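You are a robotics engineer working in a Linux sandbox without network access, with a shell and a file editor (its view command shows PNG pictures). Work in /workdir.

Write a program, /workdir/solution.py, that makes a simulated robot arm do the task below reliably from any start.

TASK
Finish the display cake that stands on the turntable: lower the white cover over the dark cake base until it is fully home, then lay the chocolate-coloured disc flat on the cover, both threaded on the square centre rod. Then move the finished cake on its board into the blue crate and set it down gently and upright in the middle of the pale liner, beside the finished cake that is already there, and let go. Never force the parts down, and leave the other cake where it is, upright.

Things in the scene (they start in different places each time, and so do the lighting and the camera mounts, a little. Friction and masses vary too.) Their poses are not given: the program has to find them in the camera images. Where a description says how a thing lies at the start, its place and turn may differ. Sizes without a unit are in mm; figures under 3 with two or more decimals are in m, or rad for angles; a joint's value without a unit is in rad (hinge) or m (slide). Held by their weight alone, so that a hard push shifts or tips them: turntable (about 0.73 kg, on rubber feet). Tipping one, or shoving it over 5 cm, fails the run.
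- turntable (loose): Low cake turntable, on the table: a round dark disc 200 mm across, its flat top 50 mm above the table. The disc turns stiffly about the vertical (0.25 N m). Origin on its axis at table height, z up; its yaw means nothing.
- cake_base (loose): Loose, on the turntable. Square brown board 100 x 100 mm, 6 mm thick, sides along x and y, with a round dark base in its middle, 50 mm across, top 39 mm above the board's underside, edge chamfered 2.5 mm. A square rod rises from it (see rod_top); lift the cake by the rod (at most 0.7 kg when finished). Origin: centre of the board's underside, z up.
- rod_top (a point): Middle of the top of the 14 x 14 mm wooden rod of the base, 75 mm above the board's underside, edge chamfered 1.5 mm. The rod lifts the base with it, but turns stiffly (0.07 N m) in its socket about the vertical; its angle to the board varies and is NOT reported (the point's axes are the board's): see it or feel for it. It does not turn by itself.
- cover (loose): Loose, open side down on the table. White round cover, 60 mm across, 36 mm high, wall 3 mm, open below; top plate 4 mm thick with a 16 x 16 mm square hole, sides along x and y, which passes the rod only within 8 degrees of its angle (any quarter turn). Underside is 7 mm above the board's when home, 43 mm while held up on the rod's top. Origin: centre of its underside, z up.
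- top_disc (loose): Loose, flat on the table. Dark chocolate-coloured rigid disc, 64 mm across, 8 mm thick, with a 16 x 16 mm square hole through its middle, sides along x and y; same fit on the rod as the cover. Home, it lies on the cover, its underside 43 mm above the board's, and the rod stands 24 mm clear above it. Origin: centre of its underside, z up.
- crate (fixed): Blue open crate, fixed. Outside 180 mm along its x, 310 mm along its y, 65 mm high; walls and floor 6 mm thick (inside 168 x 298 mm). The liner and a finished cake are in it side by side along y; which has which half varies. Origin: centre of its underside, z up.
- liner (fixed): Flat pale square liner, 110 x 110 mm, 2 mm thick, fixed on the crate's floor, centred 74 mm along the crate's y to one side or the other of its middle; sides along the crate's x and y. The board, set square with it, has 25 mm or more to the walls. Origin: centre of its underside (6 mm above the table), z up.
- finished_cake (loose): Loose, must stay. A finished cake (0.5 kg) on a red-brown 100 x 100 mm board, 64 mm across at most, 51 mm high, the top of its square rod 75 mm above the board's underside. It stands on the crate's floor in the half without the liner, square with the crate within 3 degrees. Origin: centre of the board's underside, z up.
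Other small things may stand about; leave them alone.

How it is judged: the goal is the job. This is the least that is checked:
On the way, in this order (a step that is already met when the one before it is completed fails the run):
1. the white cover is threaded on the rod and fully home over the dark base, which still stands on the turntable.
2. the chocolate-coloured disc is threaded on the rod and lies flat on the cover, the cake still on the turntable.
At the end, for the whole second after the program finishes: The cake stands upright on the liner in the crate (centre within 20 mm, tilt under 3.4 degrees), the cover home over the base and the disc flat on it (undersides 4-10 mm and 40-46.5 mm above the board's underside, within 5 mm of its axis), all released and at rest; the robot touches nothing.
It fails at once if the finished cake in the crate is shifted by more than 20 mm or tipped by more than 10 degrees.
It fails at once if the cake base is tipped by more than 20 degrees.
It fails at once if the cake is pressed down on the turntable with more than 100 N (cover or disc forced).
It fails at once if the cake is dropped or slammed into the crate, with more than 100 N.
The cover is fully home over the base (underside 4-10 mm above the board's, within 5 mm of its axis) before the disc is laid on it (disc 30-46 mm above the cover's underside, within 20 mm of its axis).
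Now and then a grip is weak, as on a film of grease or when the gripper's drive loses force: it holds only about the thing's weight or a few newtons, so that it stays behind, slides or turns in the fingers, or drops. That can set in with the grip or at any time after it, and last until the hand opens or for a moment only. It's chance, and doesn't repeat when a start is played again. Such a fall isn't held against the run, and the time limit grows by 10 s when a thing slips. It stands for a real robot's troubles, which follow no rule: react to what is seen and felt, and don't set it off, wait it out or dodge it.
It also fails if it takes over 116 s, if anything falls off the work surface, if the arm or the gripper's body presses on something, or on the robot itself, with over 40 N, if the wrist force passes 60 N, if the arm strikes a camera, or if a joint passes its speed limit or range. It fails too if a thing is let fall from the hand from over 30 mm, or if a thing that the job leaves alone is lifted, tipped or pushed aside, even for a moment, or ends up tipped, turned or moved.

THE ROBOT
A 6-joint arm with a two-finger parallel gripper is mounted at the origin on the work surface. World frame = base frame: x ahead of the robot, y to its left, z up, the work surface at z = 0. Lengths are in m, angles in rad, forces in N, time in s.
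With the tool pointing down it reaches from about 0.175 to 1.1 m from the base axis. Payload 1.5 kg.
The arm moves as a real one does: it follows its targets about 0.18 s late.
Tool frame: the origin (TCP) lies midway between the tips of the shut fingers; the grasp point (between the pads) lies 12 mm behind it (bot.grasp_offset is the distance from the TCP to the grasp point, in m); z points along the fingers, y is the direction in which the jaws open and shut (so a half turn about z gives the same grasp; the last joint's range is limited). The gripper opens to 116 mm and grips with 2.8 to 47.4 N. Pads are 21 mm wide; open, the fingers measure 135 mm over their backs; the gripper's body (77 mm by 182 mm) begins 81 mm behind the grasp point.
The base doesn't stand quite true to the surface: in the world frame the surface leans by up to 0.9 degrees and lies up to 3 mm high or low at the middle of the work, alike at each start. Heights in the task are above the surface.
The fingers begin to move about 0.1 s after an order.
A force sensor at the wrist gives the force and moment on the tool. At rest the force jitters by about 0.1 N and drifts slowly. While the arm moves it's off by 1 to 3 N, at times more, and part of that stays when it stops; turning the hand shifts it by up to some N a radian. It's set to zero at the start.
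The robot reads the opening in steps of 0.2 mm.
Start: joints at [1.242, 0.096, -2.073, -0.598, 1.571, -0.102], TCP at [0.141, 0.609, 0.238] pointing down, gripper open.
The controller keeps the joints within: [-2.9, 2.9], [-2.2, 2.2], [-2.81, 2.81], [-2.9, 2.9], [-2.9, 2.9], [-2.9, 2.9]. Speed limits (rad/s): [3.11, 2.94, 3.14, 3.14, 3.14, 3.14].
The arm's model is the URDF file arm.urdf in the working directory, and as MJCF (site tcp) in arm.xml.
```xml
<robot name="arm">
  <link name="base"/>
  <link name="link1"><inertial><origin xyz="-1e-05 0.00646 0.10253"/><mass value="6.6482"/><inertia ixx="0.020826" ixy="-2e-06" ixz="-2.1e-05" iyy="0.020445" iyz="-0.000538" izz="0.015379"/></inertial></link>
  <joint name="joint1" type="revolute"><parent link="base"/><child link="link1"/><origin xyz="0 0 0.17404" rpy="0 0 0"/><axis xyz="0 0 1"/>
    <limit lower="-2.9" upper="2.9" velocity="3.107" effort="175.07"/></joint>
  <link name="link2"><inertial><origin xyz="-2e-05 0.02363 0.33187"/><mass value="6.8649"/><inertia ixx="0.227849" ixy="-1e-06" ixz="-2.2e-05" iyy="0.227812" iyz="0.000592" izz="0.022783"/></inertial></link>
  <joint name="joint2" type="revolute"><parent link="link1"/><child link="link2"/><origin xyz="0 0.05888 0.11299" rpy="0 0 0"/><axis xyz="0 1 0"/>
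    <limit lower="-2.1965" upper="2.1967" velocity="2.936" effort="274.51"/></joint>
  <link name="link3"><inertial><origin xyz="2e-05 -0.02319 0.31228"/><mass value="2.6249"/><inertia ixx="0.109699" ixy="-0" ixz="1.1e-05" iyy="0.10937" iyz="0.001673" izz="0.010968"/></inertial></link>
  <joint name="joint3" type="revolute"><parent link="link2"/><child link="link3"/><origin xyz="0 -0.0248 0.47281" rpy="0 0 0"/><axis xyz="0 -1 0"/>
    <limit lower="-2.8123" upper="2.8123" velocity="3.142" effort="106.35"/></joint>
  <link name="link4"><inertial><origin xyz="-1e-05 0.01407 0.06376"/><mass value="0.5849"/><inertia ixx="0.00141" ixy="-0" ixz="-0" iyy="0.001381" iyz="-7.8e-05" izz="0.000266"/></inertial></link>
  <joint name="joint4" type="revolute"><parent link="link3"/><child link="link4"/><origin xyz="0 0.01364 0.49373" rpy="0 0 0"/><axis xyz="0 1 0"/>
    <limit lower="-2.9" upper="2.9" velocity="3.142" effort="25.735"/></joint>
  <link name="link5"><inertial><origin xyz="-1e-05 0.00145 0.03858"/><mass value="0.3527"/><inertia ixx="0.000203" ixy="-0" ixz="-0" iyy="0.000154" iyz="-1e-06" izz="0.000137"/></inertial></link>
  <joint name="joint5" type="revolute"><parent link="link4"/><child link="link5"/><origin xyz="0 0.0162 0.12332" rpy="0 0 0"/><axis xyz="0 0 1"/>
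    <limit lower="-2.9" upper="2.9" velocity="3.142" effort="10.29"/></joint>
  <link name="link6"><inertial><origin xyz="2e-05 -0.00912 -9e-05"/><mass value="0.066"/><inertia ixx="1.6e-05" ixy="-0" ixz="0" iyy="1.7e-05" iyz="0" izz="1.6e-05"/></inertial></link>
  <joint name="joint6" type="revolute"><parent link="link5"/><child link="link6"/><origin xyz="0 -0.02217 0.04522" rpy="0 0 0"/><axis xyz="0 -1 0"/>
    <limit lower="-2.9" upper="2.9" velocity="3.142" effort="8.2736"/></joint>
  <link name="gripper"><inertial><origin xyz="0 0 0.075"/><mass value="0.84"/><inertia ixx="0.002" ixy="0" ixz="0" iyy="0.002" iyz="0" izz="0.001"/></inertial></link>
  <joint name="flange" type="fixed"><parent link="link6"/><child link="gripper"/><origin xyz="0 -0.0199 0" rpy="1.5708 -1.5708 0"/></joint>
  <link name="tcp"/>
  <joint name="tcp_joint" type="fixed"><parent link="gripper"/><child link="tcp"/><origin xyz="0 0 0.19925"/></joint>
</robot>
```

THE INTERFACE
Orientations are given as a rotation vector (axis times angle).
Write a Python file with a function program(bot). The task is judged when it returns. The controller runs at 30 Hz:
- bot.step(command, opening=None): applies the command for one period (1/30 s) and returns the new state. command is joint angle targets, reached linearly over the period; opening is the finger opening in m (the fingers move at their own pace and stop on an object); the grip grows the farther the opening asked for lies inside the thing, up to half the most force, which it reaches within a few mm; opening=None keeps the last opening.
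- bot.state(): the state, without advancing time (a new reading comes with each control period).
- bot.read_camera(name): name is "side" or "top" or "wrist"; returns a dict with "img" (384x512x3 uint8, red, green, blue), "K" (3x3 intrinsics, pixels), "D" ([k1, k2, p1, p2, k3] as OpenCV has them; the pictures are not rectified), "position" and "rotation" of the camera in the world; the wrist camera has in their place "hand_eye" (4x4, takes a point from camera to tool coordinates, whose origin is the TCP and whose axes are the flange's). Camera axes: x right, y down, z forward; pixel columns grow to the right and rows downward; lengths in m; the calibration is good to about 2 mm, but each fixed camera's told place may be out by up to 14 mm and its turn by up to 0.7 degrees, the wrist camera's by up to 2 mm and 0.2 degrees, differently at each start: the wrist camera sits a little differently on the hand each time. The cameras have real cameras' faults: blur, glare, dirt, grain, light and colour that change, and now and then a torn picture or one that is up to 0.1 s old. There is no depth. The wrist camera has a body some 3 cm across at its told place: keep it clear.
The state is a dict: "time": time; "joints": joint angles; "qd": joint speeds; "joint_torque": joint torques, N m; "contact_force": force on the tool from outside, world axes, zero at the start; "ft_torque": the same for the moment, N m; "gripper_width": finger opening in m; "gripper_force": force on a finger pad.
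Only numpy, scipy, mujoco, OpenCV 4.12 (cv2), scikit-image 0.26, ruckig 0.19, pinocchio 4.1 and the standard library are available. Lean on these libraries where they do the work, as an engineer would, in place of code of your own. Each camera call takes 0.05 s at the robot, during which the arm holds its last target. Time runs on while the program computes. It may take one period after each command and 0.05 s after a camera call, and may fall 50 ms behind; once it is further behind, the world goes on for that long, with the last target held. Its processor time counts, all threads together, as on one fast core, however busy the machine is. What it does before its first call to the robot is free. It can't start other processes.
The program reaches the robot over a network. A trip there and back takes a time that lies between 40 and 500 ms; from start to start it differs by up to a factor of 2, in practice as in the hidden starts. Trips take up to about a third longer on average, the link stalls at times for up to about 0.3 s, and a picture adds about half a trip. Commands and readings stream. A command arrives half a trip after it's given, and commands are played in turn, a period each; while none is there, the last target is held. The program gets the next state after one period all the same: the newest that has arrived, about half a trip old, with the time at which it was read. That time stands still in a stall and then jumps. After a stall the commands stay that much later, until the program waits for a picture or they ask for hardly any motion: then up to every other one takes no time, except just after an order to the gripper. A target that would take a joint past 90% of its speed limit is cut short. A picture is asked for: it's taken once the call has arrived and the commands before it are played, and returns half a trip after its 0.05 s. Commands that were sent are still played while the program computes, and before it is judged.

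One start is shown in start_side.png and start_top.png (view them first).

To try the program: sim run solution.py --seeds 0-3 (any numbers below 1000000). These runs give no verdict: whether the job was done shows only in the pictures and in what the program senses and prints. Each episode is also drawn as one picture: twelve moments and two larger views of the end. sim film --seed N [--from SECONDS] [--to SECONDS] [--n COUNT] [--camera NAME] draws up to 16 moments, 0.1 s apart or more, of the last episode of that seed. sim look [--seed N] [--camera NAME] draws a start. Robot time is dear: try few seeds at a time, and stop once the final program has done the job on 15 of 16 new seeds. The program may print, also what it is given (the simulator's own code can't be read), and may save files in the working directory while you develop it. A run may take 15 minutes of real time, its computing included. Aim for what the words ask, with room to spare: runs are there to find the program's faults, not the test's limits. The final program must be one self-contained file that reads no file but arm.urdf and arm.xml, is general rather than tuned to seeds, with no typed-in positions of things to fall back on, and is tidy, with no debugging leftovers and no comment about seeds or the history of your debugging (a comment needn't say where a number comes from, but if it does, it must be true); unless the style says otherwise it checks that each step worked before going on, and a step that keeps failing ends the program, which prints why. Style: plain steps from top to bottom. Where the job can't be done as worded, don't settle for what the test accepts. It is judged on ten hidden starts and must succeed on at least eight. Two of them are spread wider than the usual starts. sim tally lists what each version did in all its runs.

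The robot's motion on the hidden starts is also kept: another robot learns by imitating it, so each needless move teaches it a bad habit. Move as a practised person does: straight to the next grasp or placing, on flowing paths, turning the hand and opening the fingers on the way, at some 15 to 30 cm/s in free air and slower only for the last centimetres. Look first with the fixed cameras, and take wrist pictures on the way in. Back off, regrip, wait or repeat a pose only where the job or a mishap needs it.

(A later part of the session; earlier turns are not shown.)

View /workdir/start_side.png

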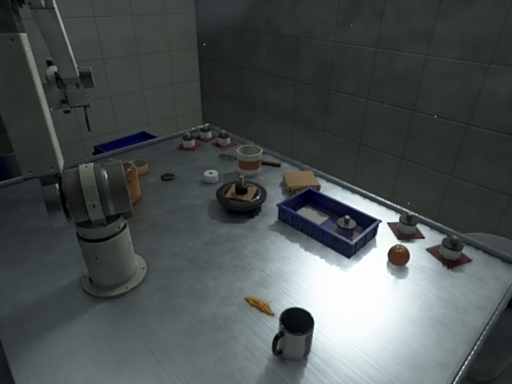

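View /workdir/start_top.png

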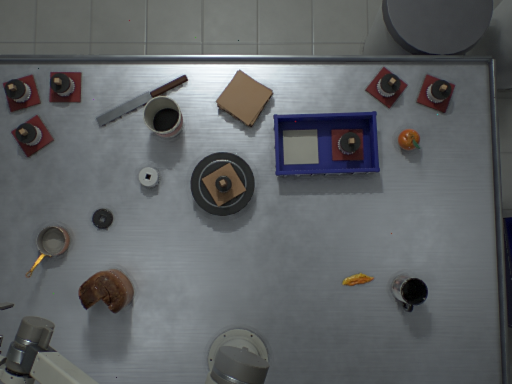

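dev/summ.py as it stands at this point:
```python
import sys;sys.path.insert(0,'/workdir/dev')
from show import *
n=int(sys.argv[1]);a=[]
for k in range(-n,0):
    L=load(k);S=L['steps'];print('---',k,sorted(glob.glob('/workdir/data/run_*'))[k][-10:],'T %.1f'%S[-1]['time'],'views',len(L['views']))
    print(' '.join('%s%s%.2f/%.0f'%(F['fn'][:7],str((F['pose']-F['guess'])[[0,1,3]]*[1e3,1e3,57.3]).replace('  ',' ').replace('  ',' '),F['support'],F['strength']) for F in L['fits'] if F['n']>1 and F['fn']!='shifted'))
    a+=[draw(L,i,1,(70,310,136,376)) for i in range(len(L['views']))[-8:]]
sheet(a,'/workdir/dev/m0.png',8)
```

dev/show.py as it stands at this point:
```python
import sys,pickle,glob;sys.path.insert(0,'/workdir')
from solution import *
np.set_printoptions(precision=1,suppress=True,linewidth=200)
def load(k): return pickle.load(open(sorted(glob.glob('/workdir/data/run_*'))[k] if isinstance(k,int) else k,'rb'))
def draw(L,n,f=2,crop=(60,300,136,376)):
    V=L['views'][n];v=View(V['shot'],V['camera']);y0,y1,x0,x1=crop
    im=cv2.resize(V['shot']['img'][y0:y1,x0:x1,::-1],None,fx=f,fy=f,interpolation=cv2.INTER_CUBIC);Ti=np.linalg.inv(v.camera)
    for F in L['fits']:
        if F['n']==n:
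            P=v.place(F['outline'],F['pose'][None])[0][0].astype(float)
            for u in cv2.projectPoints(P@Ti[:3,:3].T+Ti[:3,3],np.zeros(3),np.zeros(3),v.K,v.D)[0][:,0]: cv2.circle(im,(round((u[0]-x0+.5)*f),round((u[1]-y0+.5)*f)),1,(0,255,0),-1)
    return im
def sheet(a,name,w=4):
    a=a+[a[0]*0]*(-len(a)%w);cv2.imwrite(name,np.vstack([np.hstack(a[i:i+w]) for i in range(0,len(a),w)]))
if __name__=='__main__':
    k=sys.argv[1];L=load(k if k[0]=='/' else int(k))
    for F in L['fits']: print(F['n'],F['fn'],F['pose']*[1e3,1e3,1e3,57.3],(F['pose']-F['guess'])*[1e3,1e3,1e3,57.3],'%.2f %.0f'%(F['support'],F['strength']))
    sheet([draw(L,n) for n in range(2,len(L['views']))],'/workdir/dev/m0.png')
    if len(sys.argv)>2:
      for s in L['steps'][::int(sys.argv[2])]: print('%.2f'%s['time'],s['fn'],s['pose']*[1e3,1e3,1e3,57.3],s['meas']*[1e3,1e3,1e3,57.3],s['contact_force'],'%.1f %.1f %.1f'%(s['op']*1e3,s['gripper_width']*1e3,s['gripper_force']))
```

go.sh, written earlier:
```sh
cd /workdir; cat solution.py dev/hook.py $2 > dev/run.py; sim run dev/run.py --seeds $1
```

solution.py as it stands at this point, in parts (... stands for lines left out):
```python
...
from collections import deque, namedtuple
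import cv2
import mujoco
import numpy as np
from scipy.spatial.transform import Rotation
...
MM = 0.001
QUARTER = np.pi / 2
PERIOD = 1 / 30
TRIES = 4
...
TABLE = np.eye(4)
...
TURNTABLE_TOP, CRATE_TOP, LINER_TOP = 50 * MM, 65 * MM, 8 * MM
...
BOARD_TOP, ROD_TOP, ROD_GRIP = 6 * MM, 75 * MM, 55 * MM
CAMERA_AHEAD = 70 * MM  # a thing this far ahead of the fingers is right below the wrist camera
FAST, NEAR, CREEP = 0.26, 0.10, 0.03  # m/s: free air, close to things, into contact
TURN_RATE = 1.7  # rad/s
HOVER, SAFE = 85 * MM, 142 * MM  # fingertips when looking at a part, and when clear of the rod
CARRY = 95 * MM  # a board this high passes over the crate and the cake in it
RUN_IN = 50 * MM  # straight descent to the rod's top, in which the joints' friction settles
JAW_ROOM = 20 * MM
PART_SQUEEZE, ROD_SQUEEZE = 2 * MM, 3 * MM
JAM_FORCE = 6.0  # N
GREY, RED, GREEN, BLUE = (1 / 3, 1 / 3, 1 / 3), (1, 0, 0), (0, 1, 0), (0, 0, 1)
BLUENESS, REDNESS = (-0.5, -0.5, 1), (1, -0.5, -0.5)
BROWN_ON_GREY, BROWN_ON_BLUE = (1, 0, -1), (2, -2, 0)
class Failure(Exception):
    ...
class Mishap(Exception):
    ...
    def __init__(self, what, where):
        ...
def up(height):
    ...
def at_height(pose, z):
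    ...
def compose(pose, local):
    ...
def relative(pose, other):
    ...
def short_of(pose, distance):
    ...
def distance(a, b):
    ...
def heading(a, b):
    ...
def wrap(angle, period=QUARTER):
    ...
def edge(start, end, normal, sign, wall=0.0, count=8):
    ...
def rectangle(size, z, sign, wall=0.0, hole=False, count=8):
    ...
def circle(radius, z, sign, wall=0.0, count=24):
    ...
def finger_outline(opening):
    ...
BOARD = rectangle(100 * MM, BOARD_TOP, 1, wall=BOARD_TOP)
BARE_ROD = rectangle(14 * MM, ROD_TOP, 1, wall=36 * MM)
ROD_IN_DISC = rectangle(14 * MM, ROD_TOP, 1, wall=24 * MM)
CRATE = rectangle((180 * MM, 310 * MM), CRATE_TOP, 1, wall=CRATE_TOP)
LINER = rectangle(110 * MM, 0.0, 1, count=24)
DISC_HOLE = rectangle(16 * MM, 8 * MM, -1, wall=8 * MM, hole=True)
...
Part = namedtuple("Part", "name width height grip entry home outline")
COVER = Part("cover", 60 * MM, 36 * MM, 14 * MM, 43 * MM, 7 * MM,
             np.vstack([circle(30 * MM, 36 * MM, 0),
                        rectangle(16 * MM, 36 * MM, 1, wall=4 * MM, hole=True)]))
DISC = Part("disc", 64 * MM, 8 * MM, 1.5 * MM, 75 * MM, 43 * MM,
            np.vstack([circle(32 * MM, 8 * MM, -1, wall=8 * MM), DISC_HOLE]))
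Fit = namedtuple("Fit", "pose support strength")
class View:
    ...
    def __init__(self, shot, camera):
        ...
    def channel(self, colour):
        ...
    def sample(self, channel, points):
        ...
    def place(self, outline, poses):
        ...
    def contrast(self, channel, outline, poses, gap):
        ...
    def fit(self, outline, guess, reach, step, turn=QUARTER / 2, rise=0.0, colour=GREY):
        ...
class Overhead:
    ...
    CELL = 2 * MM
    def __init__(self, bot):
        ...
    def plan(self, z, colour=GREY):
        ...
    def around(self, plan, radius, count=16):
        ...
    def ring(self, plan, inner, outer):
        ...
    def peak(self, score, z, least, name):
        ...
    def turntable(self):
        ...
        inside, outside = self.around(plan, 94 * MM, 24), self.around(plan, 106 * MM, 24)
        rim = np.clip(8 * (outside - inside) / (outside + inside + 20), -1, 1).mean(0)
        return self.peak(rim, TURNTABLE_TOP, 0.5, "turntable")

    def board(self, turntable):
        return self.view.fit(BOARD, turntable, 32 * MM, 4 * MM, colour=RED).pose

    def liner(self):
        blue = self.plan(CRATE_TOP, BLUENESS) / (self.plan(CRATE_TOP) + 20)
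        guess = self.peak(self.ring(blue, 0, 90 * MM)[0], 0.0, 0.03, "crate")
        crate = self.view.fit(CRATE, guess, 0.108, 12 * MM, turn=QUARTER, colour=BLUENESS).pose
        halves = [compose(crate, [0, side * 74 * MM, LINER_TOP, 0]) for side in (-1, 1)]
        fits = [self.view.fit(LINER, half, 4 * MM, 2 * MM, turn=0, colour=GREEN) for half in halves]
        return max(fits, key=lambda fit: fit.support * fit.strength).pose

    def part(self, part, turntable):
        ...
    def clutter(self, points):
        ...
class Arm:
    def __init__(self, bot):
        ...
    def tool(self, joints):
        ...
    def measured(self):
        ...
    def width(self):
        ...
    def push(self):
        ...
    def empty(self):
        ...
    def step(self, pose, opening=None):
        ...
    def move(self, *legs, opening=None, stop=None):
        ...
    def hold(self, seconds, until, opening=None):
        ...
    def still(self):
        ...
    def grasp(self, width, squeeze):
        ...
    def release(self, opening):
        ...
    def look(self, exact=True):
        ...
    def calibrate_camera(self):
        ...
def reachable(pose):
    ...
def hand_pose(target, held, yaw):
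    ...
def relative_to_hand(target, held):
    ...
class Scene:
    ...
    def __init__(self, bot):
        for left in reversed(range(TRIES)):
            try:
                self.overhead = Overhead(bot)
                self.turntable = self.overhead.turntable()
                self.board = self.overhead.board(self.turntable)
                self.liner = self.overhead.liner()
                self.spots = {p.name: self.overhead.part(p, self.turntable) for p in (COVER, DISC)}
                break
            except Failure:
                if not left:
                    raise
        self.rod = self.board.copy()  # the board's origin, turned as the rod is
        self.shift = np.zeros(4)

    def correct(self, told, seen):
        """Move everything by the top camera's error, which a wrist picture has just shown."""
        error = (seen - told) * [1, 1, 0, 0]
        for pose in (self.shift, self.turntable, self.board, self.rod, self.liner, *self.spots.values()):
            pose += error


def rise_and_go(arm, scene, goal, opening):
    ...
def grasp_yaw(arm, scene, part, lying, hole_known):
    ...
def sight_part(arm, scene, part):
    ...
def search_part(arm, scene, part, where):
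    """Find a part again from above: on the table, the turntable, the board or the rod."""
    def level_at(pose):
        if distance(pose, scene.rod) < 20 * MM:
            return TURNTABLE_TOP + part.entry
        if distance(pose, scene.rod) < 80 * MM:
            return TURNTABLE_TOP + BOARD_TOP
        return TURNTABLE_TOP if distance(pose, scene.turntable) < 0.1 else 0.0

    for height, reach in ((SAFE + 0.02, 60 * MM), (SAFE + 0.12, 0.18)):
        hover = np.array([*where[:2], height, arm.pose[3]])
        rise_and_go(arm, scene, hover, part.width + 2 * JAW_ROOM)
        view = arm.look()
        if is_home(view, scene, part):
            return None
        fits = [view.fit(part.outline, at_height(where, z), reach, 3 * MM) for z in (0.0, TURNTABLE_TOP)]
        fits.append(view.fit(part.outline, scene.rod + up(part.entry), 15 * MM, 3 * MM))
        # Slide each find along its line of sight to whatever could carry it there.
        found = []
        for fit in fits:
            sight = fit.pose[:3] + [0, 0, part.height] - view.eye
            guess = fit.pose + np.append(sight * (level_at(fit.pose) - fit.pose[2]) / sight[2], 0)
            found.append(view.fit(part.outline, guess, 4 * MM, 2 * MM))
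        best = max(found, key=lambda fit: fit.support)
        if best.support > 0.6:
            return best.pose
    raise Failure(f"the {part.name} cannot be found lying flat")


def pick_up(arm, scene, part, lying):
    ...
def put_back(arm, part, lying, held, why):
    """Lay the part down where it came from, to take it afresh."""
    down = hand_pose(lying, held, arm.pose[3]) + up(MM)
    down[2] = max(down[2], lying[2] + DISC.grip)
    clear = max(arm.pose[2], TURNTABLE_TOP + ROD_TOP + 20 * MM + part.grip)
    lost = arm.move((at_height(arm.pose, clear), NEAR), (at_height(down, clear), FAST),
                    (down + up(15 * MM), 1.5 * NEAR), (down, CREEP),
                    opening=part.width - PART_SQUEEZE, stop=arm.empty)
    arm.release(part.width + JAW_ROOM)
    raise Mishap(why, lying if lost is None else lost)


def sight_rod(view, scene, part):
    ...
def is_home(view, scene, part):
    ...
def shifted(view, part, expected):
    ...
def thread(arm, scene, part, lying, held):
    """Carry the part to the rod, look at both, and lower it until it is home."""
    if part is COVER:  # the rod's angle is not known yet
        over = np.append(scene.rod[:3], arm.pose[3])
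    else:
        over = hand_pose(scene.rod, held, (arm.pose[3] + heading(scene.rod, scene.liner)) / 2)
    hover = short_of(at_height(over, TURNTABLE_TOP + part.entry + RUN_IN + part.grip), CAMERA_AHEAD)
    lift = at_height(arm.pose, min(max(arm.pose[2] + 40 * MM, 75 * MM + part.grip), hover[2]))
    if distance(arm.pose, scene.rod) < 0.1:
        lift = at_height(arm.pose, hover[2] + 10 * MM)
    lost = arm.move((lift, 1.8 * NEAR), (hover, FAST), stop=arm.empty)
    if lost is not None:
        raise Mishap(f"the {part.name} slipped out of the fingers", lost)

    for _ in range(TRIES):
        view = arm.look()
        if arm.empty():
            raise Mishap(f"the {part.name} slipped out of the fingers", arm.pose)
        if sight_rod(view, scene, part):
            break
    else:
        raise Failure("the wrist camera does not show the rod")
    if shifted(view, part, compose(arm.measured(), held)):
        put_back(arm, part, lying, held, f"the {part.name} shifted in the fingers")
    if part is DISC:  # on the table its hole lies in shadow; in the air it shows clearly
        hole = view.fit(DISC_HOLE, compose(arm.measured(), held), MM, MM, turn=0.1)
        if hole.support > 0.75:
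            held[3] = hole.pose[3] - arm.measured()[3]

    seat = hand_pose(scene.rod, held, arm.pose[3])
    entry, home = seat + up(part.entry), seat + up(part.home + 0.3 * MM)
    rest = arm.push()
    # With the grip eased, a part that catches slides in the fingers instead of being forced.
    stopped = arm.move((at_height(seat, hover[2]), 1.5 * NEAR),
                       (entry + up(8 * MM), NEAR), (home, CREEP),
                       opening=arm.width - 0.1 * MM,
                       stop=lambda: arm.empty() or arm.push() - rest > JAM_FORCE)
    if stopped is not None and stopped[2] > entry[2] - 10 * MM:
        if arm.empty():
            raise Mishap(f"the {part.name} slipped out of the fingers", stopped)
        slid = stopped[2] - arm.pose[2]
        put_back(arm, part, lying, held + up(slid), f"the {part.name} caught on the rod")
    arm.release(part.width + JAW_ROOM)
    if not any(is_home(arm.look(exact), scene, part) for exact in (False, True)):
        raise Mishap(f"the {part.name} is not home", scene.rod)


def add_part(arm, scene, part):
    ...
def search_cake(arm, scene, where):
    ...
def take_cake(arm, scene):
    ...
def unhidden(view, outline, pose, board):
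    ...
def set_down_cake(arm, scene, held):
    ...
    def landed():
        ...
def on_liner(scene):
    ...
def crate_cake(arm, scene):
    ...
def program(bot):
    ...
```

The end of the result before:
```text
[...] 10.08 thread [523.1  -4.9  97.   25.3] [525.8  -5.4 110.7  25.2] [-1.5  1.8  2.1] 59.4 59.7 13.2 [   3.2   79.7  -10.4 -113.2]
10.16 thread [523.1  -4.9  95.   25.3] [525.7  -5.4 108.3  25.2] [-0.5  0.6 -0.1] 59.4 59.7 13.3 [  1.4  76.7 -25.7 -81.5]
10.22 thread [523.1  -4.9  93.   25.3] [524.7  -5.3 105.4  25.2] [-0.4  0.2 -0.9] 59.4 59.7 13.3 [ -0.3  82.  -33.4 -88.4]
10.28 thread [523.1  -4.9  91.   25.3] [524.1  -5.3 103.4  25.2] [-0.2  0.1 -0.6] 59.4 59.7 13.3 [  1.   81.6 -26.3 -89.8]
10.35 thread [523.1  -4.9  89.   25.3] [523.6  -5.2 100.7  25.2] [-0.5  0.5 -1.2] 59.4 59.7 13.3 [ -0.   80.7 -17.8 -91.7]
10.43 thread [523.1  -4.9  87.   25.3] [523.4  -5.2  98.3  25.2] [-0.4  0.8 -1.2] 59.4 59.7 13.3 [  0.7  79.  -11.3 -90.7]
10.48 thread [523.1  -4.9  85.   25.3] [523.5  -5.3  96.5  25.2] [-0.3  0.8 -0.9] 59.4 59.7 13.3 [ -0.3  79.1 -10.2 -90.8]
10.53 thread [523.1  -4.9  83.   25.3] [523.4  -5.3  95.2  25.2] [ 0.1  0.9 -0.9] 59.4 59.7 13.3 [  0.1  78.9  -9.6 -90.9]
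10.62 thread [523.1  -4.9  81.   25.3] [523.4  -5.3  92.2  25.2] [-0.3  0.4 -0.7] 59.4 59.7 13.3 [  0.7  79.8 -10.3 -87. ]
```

```bash
cd /workdir; cat > dev/fa.py <<'E'
# fault: each thing stays behind on its first lift
_p2=program
def program(bot):
    class W:
        n=0;done=set();last=None
        def __getattr__(s,k): return getattr(bot,k)
        def step(s,q,op=None):
            a=_ARM[0];fn=_sys._getframe(4).f_code.co_name
            if fn in('thread','set_down_cake') and round(a.opening,4) in(.058,.062,.011) and a.opening not in s.done:
                s.done.add(a.opening);s.n=19
            if s.n: s.n-=1; op=a.opening+(.006 if s.n else 0)
            return bot.step(q,op)
    _p2(W())
E
cat > dev/fc.py <<'E'
# fault: first aim at the rod is 6 mm off
_sr=sight_rod;_done=set()
def sight_rod(view,scene,part):
    r=_sr(view,scene,part)
    if part.name not in _done: _done.add(part.name); scene.rod=scene.rod+[.005,.004,0,0]
    return r
E
bash dev/go.sh 32 dev/fa.py; bash dev/go.sh 55 dev/fc.py;  python dev/summ.py 2
```

```text
seed 32: ran (46.89 s, 0.7 s of it while the program computed)
  peaks (forces smoothed over 0.04 s; joint_speed as a share of its limit): {'wrist_N': 9.03, 'joint_speed': 0.48}
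  printed:
    Trying again: the cover slipped out of the fingers.
    Trying again: the disc slipped out of the fingers.
    Trying again: the cake slipped out of the fingers.
    The finished cake stands on the liner.
    /workdir/data/run_1799222315827.pkl
seed 32 drawn, picture: /workdir/pics/film_17_32.png
1 run
seed 55: ran (62.93 s, 0.85 s of it while the program computed)
  peaks (forces smoothed over 0.04 s; joint_speed as a share of its limit): {'wrist_N': 34.69, 'joint_speed': 0.38}
  printed:
    Trying again: the cover slipped out of the fingers.
    Trying again: the cover caught on the rod.
    Trying again: the disc caught on the rod.
    The finished cake stands on the liner.
    /workdir/data/run_1799222428028.pkl
seed 55 drawn, picture: /workdir/pics/film_18_55.png
1 run
--- -2 315827.pkl T 45.4 views 13
sight_p[ 0.5 -26.2 -42.6]0.96/61 is_home[-2.6 -1.5 0. ]0.00/-1 search_[ -5.6 7.1 -58.9]1.00/91 search_[-0.1 -4.6 31.5]0.73/53 search_[-16.6 1.6 -71.3]0.22/3 search_[0. 0. 0.]1.00/91 search_[ 0.2 -0.5 -2.4]1.00/91 search_[ 0.3 5.5 -71.6]0.16/3 sight_r[-2.9 0.2 -0.1]1.00/31 sight_r[-0.1 0.2 29.3]1.00/59 is_home[ 0.1 -0.6 0. ]0.92/47 sight_p[ 0.8 1.4 -23.4]0.90/77 is_home[-0.8 2.6 0. ]0.08/-1 search_[-2.6 0.5 46.9]0.96/84 search_[ -4.9 -15. 46.7]0.59/31 search_[-15.5 -2.3 -3.8]0.30/6 search_[0. 0. 0.]0.96/84 search_[3.3 5.2 0. ]0.96/84 search_[ -1.3 -1.2 -40. ]0.30/7 sight_r[-1.3 0.1 0. ]1.00/31 thread[ 0.2 0. -5.3]0.95/123 is_home[-0.1 0.4 0. ]0.92/44 <genexp[ -0.4 5.2 -29.8]0.97/29 <genexp[-13.7 4. -29.9]0.50/14 <genexp[ 1. 8.3 -30.2]0.53/14 search_[ 0.3 -0.1 29.5]0.98/65 set_dow[-0.1 0. -0.5]0.75/28 set_dow[ 1.4 1.5 -0.1]1.00/85 crate_c[ 0.7 -1.1 0.2]0.78/24
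--- -1 428028.pkl T 61.4 views 15
sight_p[ 9.9 -2.8 -11.1]0.95/95 is_home[-3.7 -1.3 0. ]0.22/6 search_[-0.7 0.4 56.2]0.91/99 search_[ 5.7 -9. 54.8]0.77/58 search_[17.8 7.1 38.8]0.68/20 search_[0. 0. 0.]0.91/100 search_[ 0.5 -0.4 1.2]0.91/100 search_[-0.1 0. 0. ]0.68/20 sight_r[ 1.4 -1.4 0.7]1.00/37 sight_r[ 0. 0.2 -40.4]1.00/72 is_home[-2.4 2.8 0. ]0.19/1 search_[ 2.2 1.3 -4.9]0.91/98 search_[ 7.9 -8.7 -7.4]0.77/57 search_[10.9 4.8 78. ]0.64/17 search_[0. 0. 0.]0.91/98 search_[ 0. -0.4 3. ]0.91/98 search_[ -1.8 -1.4 -15.5]0.67/18 sight_r[-0.1 -0.3 0.1]1.00/35 sight_r[-0.1 0.1 50.5]1.00/81 is_home[ 0.1 -0.7 0. ]0.99/71 sight_p[-2.8 2.7 29.2]0.88/44 sight_r[-0.4 -0.4 -0.2]1.00/28 thread[ 0.1 -0.6 5.5]0.92/83 is_home[3.4 1.3 0. ]0.29/3 search_[-0.1 -0.2 -0.7]1.00/59 search_[ 8.5 -6.6 -3.1]0.65/32 search_[-3.5 6.1 13.1]0.16/5 search_[0. 0. 0.]1.00/59 search_[-3.9 -3.3 3. ]1.00/59 search_[-1.8 7. 29.2]0.24/6 sight_r[-1.7 -1.6 0. ]1.00/28 thread[0.2 0.2 0. ]0.92/83 is_home[-0.2 0.3 0. ]0.67/31 set_dow[ 0.3 0.6 -0.3]0.72/17 set_dow[3.8 0.9 0.9]1.00/67 crate_c[ 0.7 -0.6 0.1]0.84/21
```

```bash
cd /workdir; python dev/show.py -1 2 | awk '$1>5.6 && $1<8.6 && NF>8 && $1~/\./'; python dev/show.py -1 3 | awk '$2=="thread"||$2=="put_back"' | awk '$1>16 && $1<21'; python - <<'E'
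import sys;sys.path.insert(0,'dev')
from show import *
L=load(-1);sheet([draw(L,n,1,(0,320,0,512)) for n in range(2,14)],'dev/m0.png',4)
E
```

View /workdir/dev/m0.png

```text
5.69 grasp [487.9 221.2  14.  -61.1] [488.2 220.9  15.  -61.1] [-2.1 -0.1  0. ] 58.0 79.9 0.0
5.75 grasp [487.9 221.2  14.  -61.1] [488.3 221.   14.9 -61.1] [-2.1 -0.1 -0.1] 58.0 77.2 0.0
5.78 grasp [487.9 221.2  14.  -61.1] [488.4 221.   14.9 -61.1] [-2.2 -0.  -0. ] 58.0 73.9 0.0
5.89 grasp [487.9 221.2  14.  -61.1] [488.4 221.   14.8 -61.1] [-2.1  0.2  0. ] 58.0 61.4 0.0
5.95 grasp [487.9 221.2  14.  -61.1] [488.4 221.   14.7 -61.1] [-3.2 -0.2  3.6] 58.0 59.5 23.7
6.02 thread [487.9 221.2  14.  -61.1] [488.5 221.   14.7 -61.1] [-3.1 -0.2  4.2] 58.0 59.5 23.7
6.08 thread [487.9 221.2  14.5 -61.1] [488.6 221.   14.7 -61.1] [-3.3 -0.4  5.1] 58.0 59.5 23.7
6.13 thread [487.9 221.2  16.5 -61.1] [488.5 221.   14.6 -61.1] [-1.8 -0.1  0.4] 58.0 59.7 11.7
6.22 thread [487.9 221.2  21.1 -61.1] [488.4 221.   14.3 -61.1] [-1.5  0.1  0.8] 58.0 59.5 8.0
6.28 thread [487.9 221.2  28.5 -61.1] [488.3 221.   14.2 -61.1] [-1.3  0.2  1. ] 58.0 59.5 7.9
6.35 thread [487.9 221.2  38.5 -61.1] [488.3 221.   14.2 -61.1] [-1.5  0.1  0.8] 58.0 59.5 7.9
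6.41 thread [487.9 221.2  50.  -61.1] [488.3 221.   14.2 -61.1] [-1.4  0.1  0.8] 58.0 59.5 7.9
6.49 thread [487.8 220.8  61.9 -61.1] [488.  220.9  14.7 -61.1] [-2.   0.4 -1.2] 58.0 59.5 7.9
6.54 thread [487.3 219.   73.6 -61.1] [487.5 220.7  16.6 -61.1] [-1.7  0.1 -1.1] 58.0 59.5 7.9
6.60 thread [486.2 214.5  84.9 -61.1] [487.5 220.8  21.5 -61.1] [-2.   0.8 -1.8] 58.0 59.5 7.9
6.67 thread [484.2 206.7  95.7 -61.1] [488.4 221.1  30.3 -61.1] [-2.   0.5 -0.8] 58.0 59.3 7.9
6.73 thread [481.4 195.9 105.9 -61.1] [489.2 221.5  40.9 -61.1] [-1.5  0.6  0.4] 58.0 58.5 0.0
6.83 thread [479.1 187.2 113.5 -61.1] [489.5 221.8  56.8 -61.1] [-2.8  1.4 -0.8] 58.0 58.1 0.0
6.88 thread [477.9 182.4 117.7 -61.1] [489.8 221.1  67.3 -61.1] [-2.3  1.3 -0.6] 58.0 58.0 0.0
6.96 rise_and_go [477.6 181.4 118.6 -61.1] [490.8 217.8  81.5 -61. ] [-1.6  0.6  0.2] 100.0 58.0 0.0
7.01 rise_and_go [477.6 181.4 118.7 -61.1] [490.6 213.6  90.5 -60.9] [-1.6  0.8  0.4] 100.0 58.0 0.0
7.08 rise_and_go [477.6 181.4 119.8 -61.1] [488.7 204.8 102.6 -61. ] [-1.5  1.1 -0.4] 100.0 58.0 0.0
7.15 rise_and_go [477.6 181.4 123.  -61.1] [486.7 196.9 111.2 -61.1] [-2.7  0.4  0.3] 100.0 58.0 0.0
7.20 rise_and_go [477.7 181.5 129.  -61.1] [485.5 192.2 116.1 -61.1] [-2.4 -0.6 -0. ] 100.0 58.0 0.0
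7.28 rise_and_go [477.8 182.  137.4 -61.1] [483.5 187.1 120.  -61.1] [-2.1 -0.2  0.4] 100.0 62.5 0.0
7.34 rise_and_go [478.5 184.5 146.5 -61.1] [481.8 185.  120.3 -61.1] [-1.9  0.2  0.1] 100.0 69.0 0.0
7.40 rise_and_go [480.2 190.2 154.1 -61.1] [480.1 183.7 120.1 -61.1] [-1.9  0.6 -0.3] 100.0 76.5 0.0
7.48 rise_and_go [482.6 198.5 159.  -61.1] [478.2 182.6 121.5 -61.1] [-2.2 -0.1 -0.7] 100.0 87.2 0.0
7.55 rise_and_go [485.2 207.7 161.3 -61.1] [476.6 182.  124.6 -61.1] [-1.6 -0.  -0.9] 100.0 95.7 0.0
7.58 rise_and_go [487.4 215.2 161.9 -61.1] [475.8 181.9 126.3 -61.1] [-1.2  0.2 -0.6] 100.0 97.4 0.0
7.67 rise_and_go [488.6 219.6 162.  -61.1] [473.6 181.5 134.9 -61.2] [-2.2  0.3 -0.1] 100.0 99.6 0.0
7.72 rise_and_go [489.1 221.3 162.  -61.1] [474.3 182.5 139.6 -61.3] [-2.  -0.5 -0.5] 100.0 99.8 0.0
7.81 rise_and_go [489.2 221.5 162.  -61.1] [478.3 189.5 149.8 -61.5] [-2.3 -0.7 -0.6] 100.0 100.0 0.0
7.88 look [489.2 221.5 162.  -61.1] [482.3 197.7 156.  -61.4] [-1.9 -0.3 -0.7] 100.0 100.0 0.0
7.95 look [489.2 221.5 162.  -61.1] [486.4 207.3 161.8 -61.2] [-2.8  0.7 -0. ] 100.0 100.0 0.0
8.02 look [489.2 221.5 162.  -61.1] [488.5 214.  163.9 -61.1] [-2.3  0.4  0.6] 100.0 100.0 0.0
8.08 look [489.2 221.5 162.  -61.1] [489.  218.  163.6 -61. ] [-2.2  0.7  0.1] 100.0 100.0 0.0
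8.15 look [489.2 221.5 162.  -61.1] [488.7 219.9 162.5 -61. ] [-2.1  0.7 -0. ] 100.0 100.0 0.0
8.22 look [489.2 221.5 162.  -61.1] [488.3 220.7 161.6 -61.1] [-1.9 -0.   0.1] 100.0 100.0 0.0
16.07 put_back [503.2  66.  115.6 -68.3] [509.8  66.1  95.6 -68.3] [-9.3 -0.7 33.3] 58.0 59.5 23.7
16.15 put_back [503.2  66.  125.6 -68.3] [509.8  66.1  95.7 -68.3] [-8.8 -0.6 31.3] 58.0 59.5 23.7
16.25 put_back [503.2  66.  135.6 -68.3] [507.6  66.2  96.1 -68.3] [0.  0.1 3.7] 58.0 59.3 23.7
16.36 put_back [503.1  66.8 145.3 -68.3] [503.1  66.2  99.3 -68.3] [-2.3  0.7 -1.9] 58.0 59.3 23.7
16.43 put_back [502.6  72.3 153.1 -68.2] [501.5  66.1 105.3 -68.3] [-1.9  0.1 -1.3] 58.0 59.3 23.8
16.56 put_back [501.2  86.8 157.5 -67.9] [498.8  65.9 116.8 -68.3] [-2.7  0.4 -1.4] 58.0 59.3 23.7
16.65 put_back [499.1 109.1 158.9 -67.4] [499.5  65.9 126.9 -68.4] [-2.5  0.1 -1.7] 58.0 59.3 23.7
16.75 put_back [496.7 134.8 159.  -66.8] [501.8  66.  138.5 -68.3] [-2.1 -0.2 -0.4] 58.0 59.3 23.7
16.82 put_back [494.2 160.7 159.  -66.3] [502.9  66.8 146.1 -68.5] [-1.7 -0.7 -0.7] 58.0 59.3 23.7
16.96 put_back [491.8 185.8 158.6 -65.7] [502.6  79.2 154.9 -68.4] [-1.4 -0.6 -0.8] 58.0 59.3 23.7
17.06 put_back [489.9 206.3 155.5 -65.3] [500.8  98.3 157.7 -67.9] [-1.4 -0.2 -0.2] 58.0 59.3 23.7
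17.17 put_back [488.8 218.1 147.3 -65. ] [498.6 123.6 160.2 -67.2] [-2.8 -0.2 -0.9] 58.0 59.3 23.7
17.26 put_back [488.4 221.7 134.4 -64.9] [496.9 146.6 162.2 -66.7] [-1.6 -0.4 -0.9] 58.0 59.3 23.7
17.36 put_back [488.4 222.  119.6 -64.9] [494.6 171.6 162.2 -66.1] [-2.6  0.7 -0.7] 58.0 59.3 23.7
17.45 put_back [488.4 222.  104.6 -64.9] [491.5 191.6 159.6 -65.6] [-2.3  1.2 -0.6] 58.0 59.3 23.7
17.57 put_back [488.4 222.   89.6 -64.9] [490.  209.8 152.6 -65.1] [-1.9  1.5 -0. ] 58.0 59.3 23.7
17.65 put_back [488.4 222.   74.6 -64.9] [490.2 216.8 143.6 -65. ] [-2.8  1.5 -0.7] 58.0 59.3 23.7
17.73 put_back [488.4 222.   59.6 -64.9] [491.7 220.4 133.5 -64.9] [-2.2  0.4 -0.4] 58.0 59.3 23.7
17.87 put_back [488.4 222.   44.6 -64.9] [494.4 222.8 116.  -65. ] [-2.4 -0.2 -0.5] 58.0 59.3 23.7
17.96 put_back [488.4 222.   30.7 -64.9] [494.3 222.9 102.  -65. ] [-2.9 -0.6 -0.7] 58.0 59.3 23.7
18.03 put_back [488.4 222.   20.1 -64.9] [494.1 222.9  90.5 -65. ] [-1.9  1.2 -0.9] 58.0 59.3 23.7
18.17 put_back [488.4 222.   13.8 -64.9] [494.2 223.   70.3 -65. ] [-2.6  0.2 -1.2] 58.0 59.3 23.7
18.27 put_back [488.4 222.   10.1 -64.9] [494.3 223.   55.2 -65. ] [-2.2  0.8 -0.6] 58.0 59.3 23.7
18.36 put_back [488.4 222.    7.1 -64.9] [494.1 222.9  42.  -65. ] [-2.2  0.5 -0.7] 58.0 59.3 23.7
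18.43 put_back [488.4 222.    4.4 -64.9] [493.7 222.8  33.3 -65. ] [-1.9  0.5 -1.5] 58.0 59.3 23.7
18.56 put_back [488.4 222.    2.5 -64.9] [492.7 222.6  20.6 -65. ] [-2.4  0.2 -0.7] 58.0 59.3 23.7
18.66 put_back [488.4 222.    1.7 -64.9] [491.1 222.4  14.4 -65. ] [-1.6  0.5 -1.4] 58.0 59.3 23.7
18.76 put_back [488.4 222.    1.5 -64.9] [489.8 222.3  10.2 -65. ] [-2.   0.3 -0.2] 58.0 59.3 23.7
```

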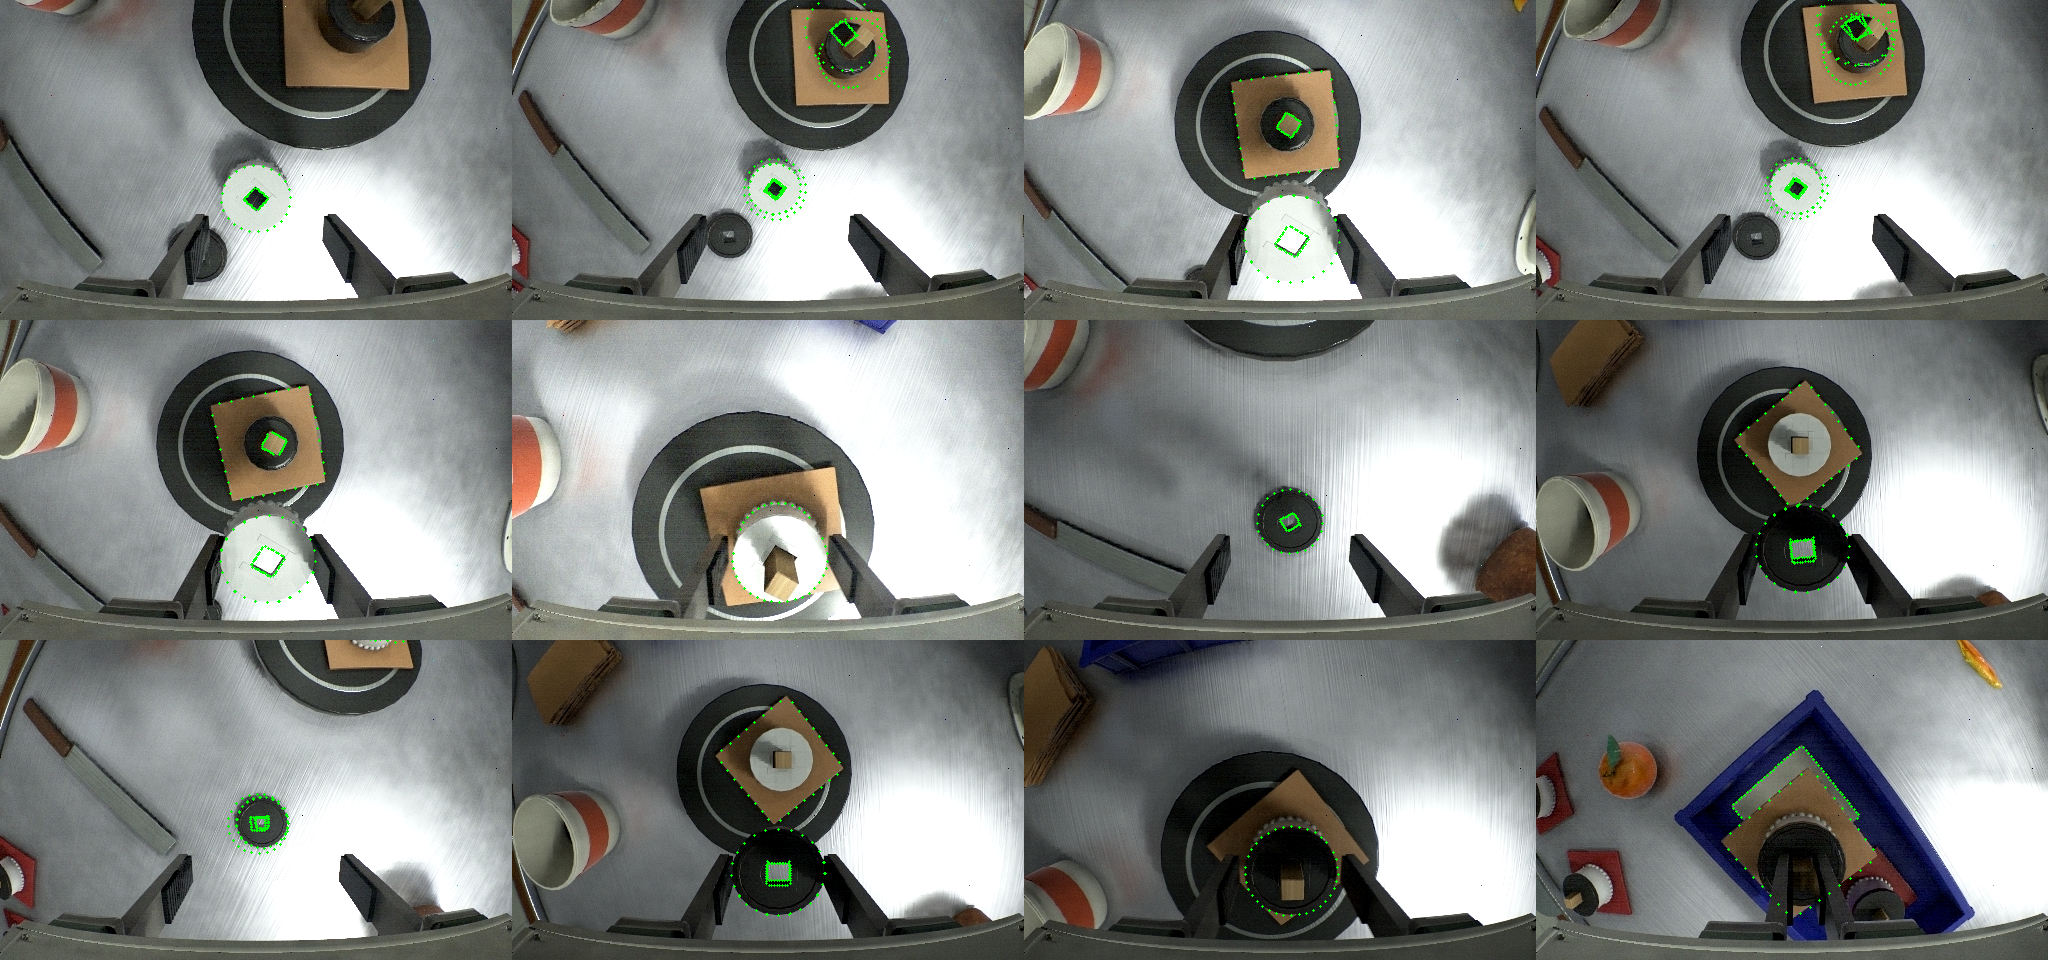

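```bash
cd /workdir; python - <<'E'
exec(open('dev/ed.py').read())
rep("(down, CREEP),\n                    opening=part.width - PART_SQUEEZE, stop=arm.empty)","(down, CREEP), stop=arm.empty)")
rep("opening=arm.width - 0.1 * MM,",'opening=arm.width - 0.1 * MM if arm.state["gripper_force"] > 15 else None,')
rep("    def liner(self):","    def crate_and_liner(self):")
rep("        return max(fits, key=lambda fit: fit.support * fit.strength).pose","        return crate, max(fits, key=lambda fit: fit.support * fit.strength).pose")
rep("self.liner = self.overhead.liner()","self.crate, self.liner = self.overhead.crate_and_liner()")
rep("for pose in (self.shift, self.turntable, self.board, self.rod, self.liner, *self.spots.values()):","for pose in (self.shift, self.turntable, self.board, self.rod, self.crate, self.liner,\n                     *self.spots.values()):")
between("        best = max(found","    raise Failure(f\"the {part.name} cannot",'''        found = [fit for fit in found if credible(fit)]
        if found:
            return max(found, key=lambda fit: fit.support).pose
''')
rep("    for height, reach in ((SAFE",'''    def credible(fit):
        """The bare base, and the finished cake in the crate, look somewhat like a part."""
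        in_crate = np.all(np.abs(relative(scene.crate, fit.pose)[:2]) < (0.09, 0.155))
        return not in_crate and fit.support > (0.8 if distance(fit.pose, scene.rod) < 40 * MM else 0.6)

    for height, reach in ((SAFE''')
save()
E
cat > dev/fb.py <<'E'
# fault: parts dropped in mid-carry
_p2=program
def program(bot):
    class W:
        n=0;done=set();c=0
        def __getattr__(s,k): return getattr(bot,k)
        def step(s,q,op=None):
            a=_ARM[0];fn=_sys._getframe(4).f_code.co_name
            if fn in('thread',) and round(a.opening,4) in(.058,.062) and a.opening not in s.done and a.pose[2]>.13:
                s.done.add(a.opening);s.n=10
            if s.n: s.n-=1; op=a.opening+(.006 if s.n else 0)
            return bot.step(q,op)
    _p2(W())
E
bash dev/go.sh 18 dev/fb.py
```

```text
seed 18: ran (45.47 s, 0.65 s of it while the program computed)
  peaks (forces smoothed over 0.04 s; joint_speed as a share of its limit): {'wrist_N': 7.44, 'joint_speed': 0.47}
  printed:
    Trying again: the cover slipped out of the fingers.
    Trying again: the disc slipped out of the fingers.
    The finished cake stands on the liner.
    /workdir/data/run_1799222525264.pkl
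seed 18 drawn, picture: /workdir/pics/film_19_18.png
1 run
```

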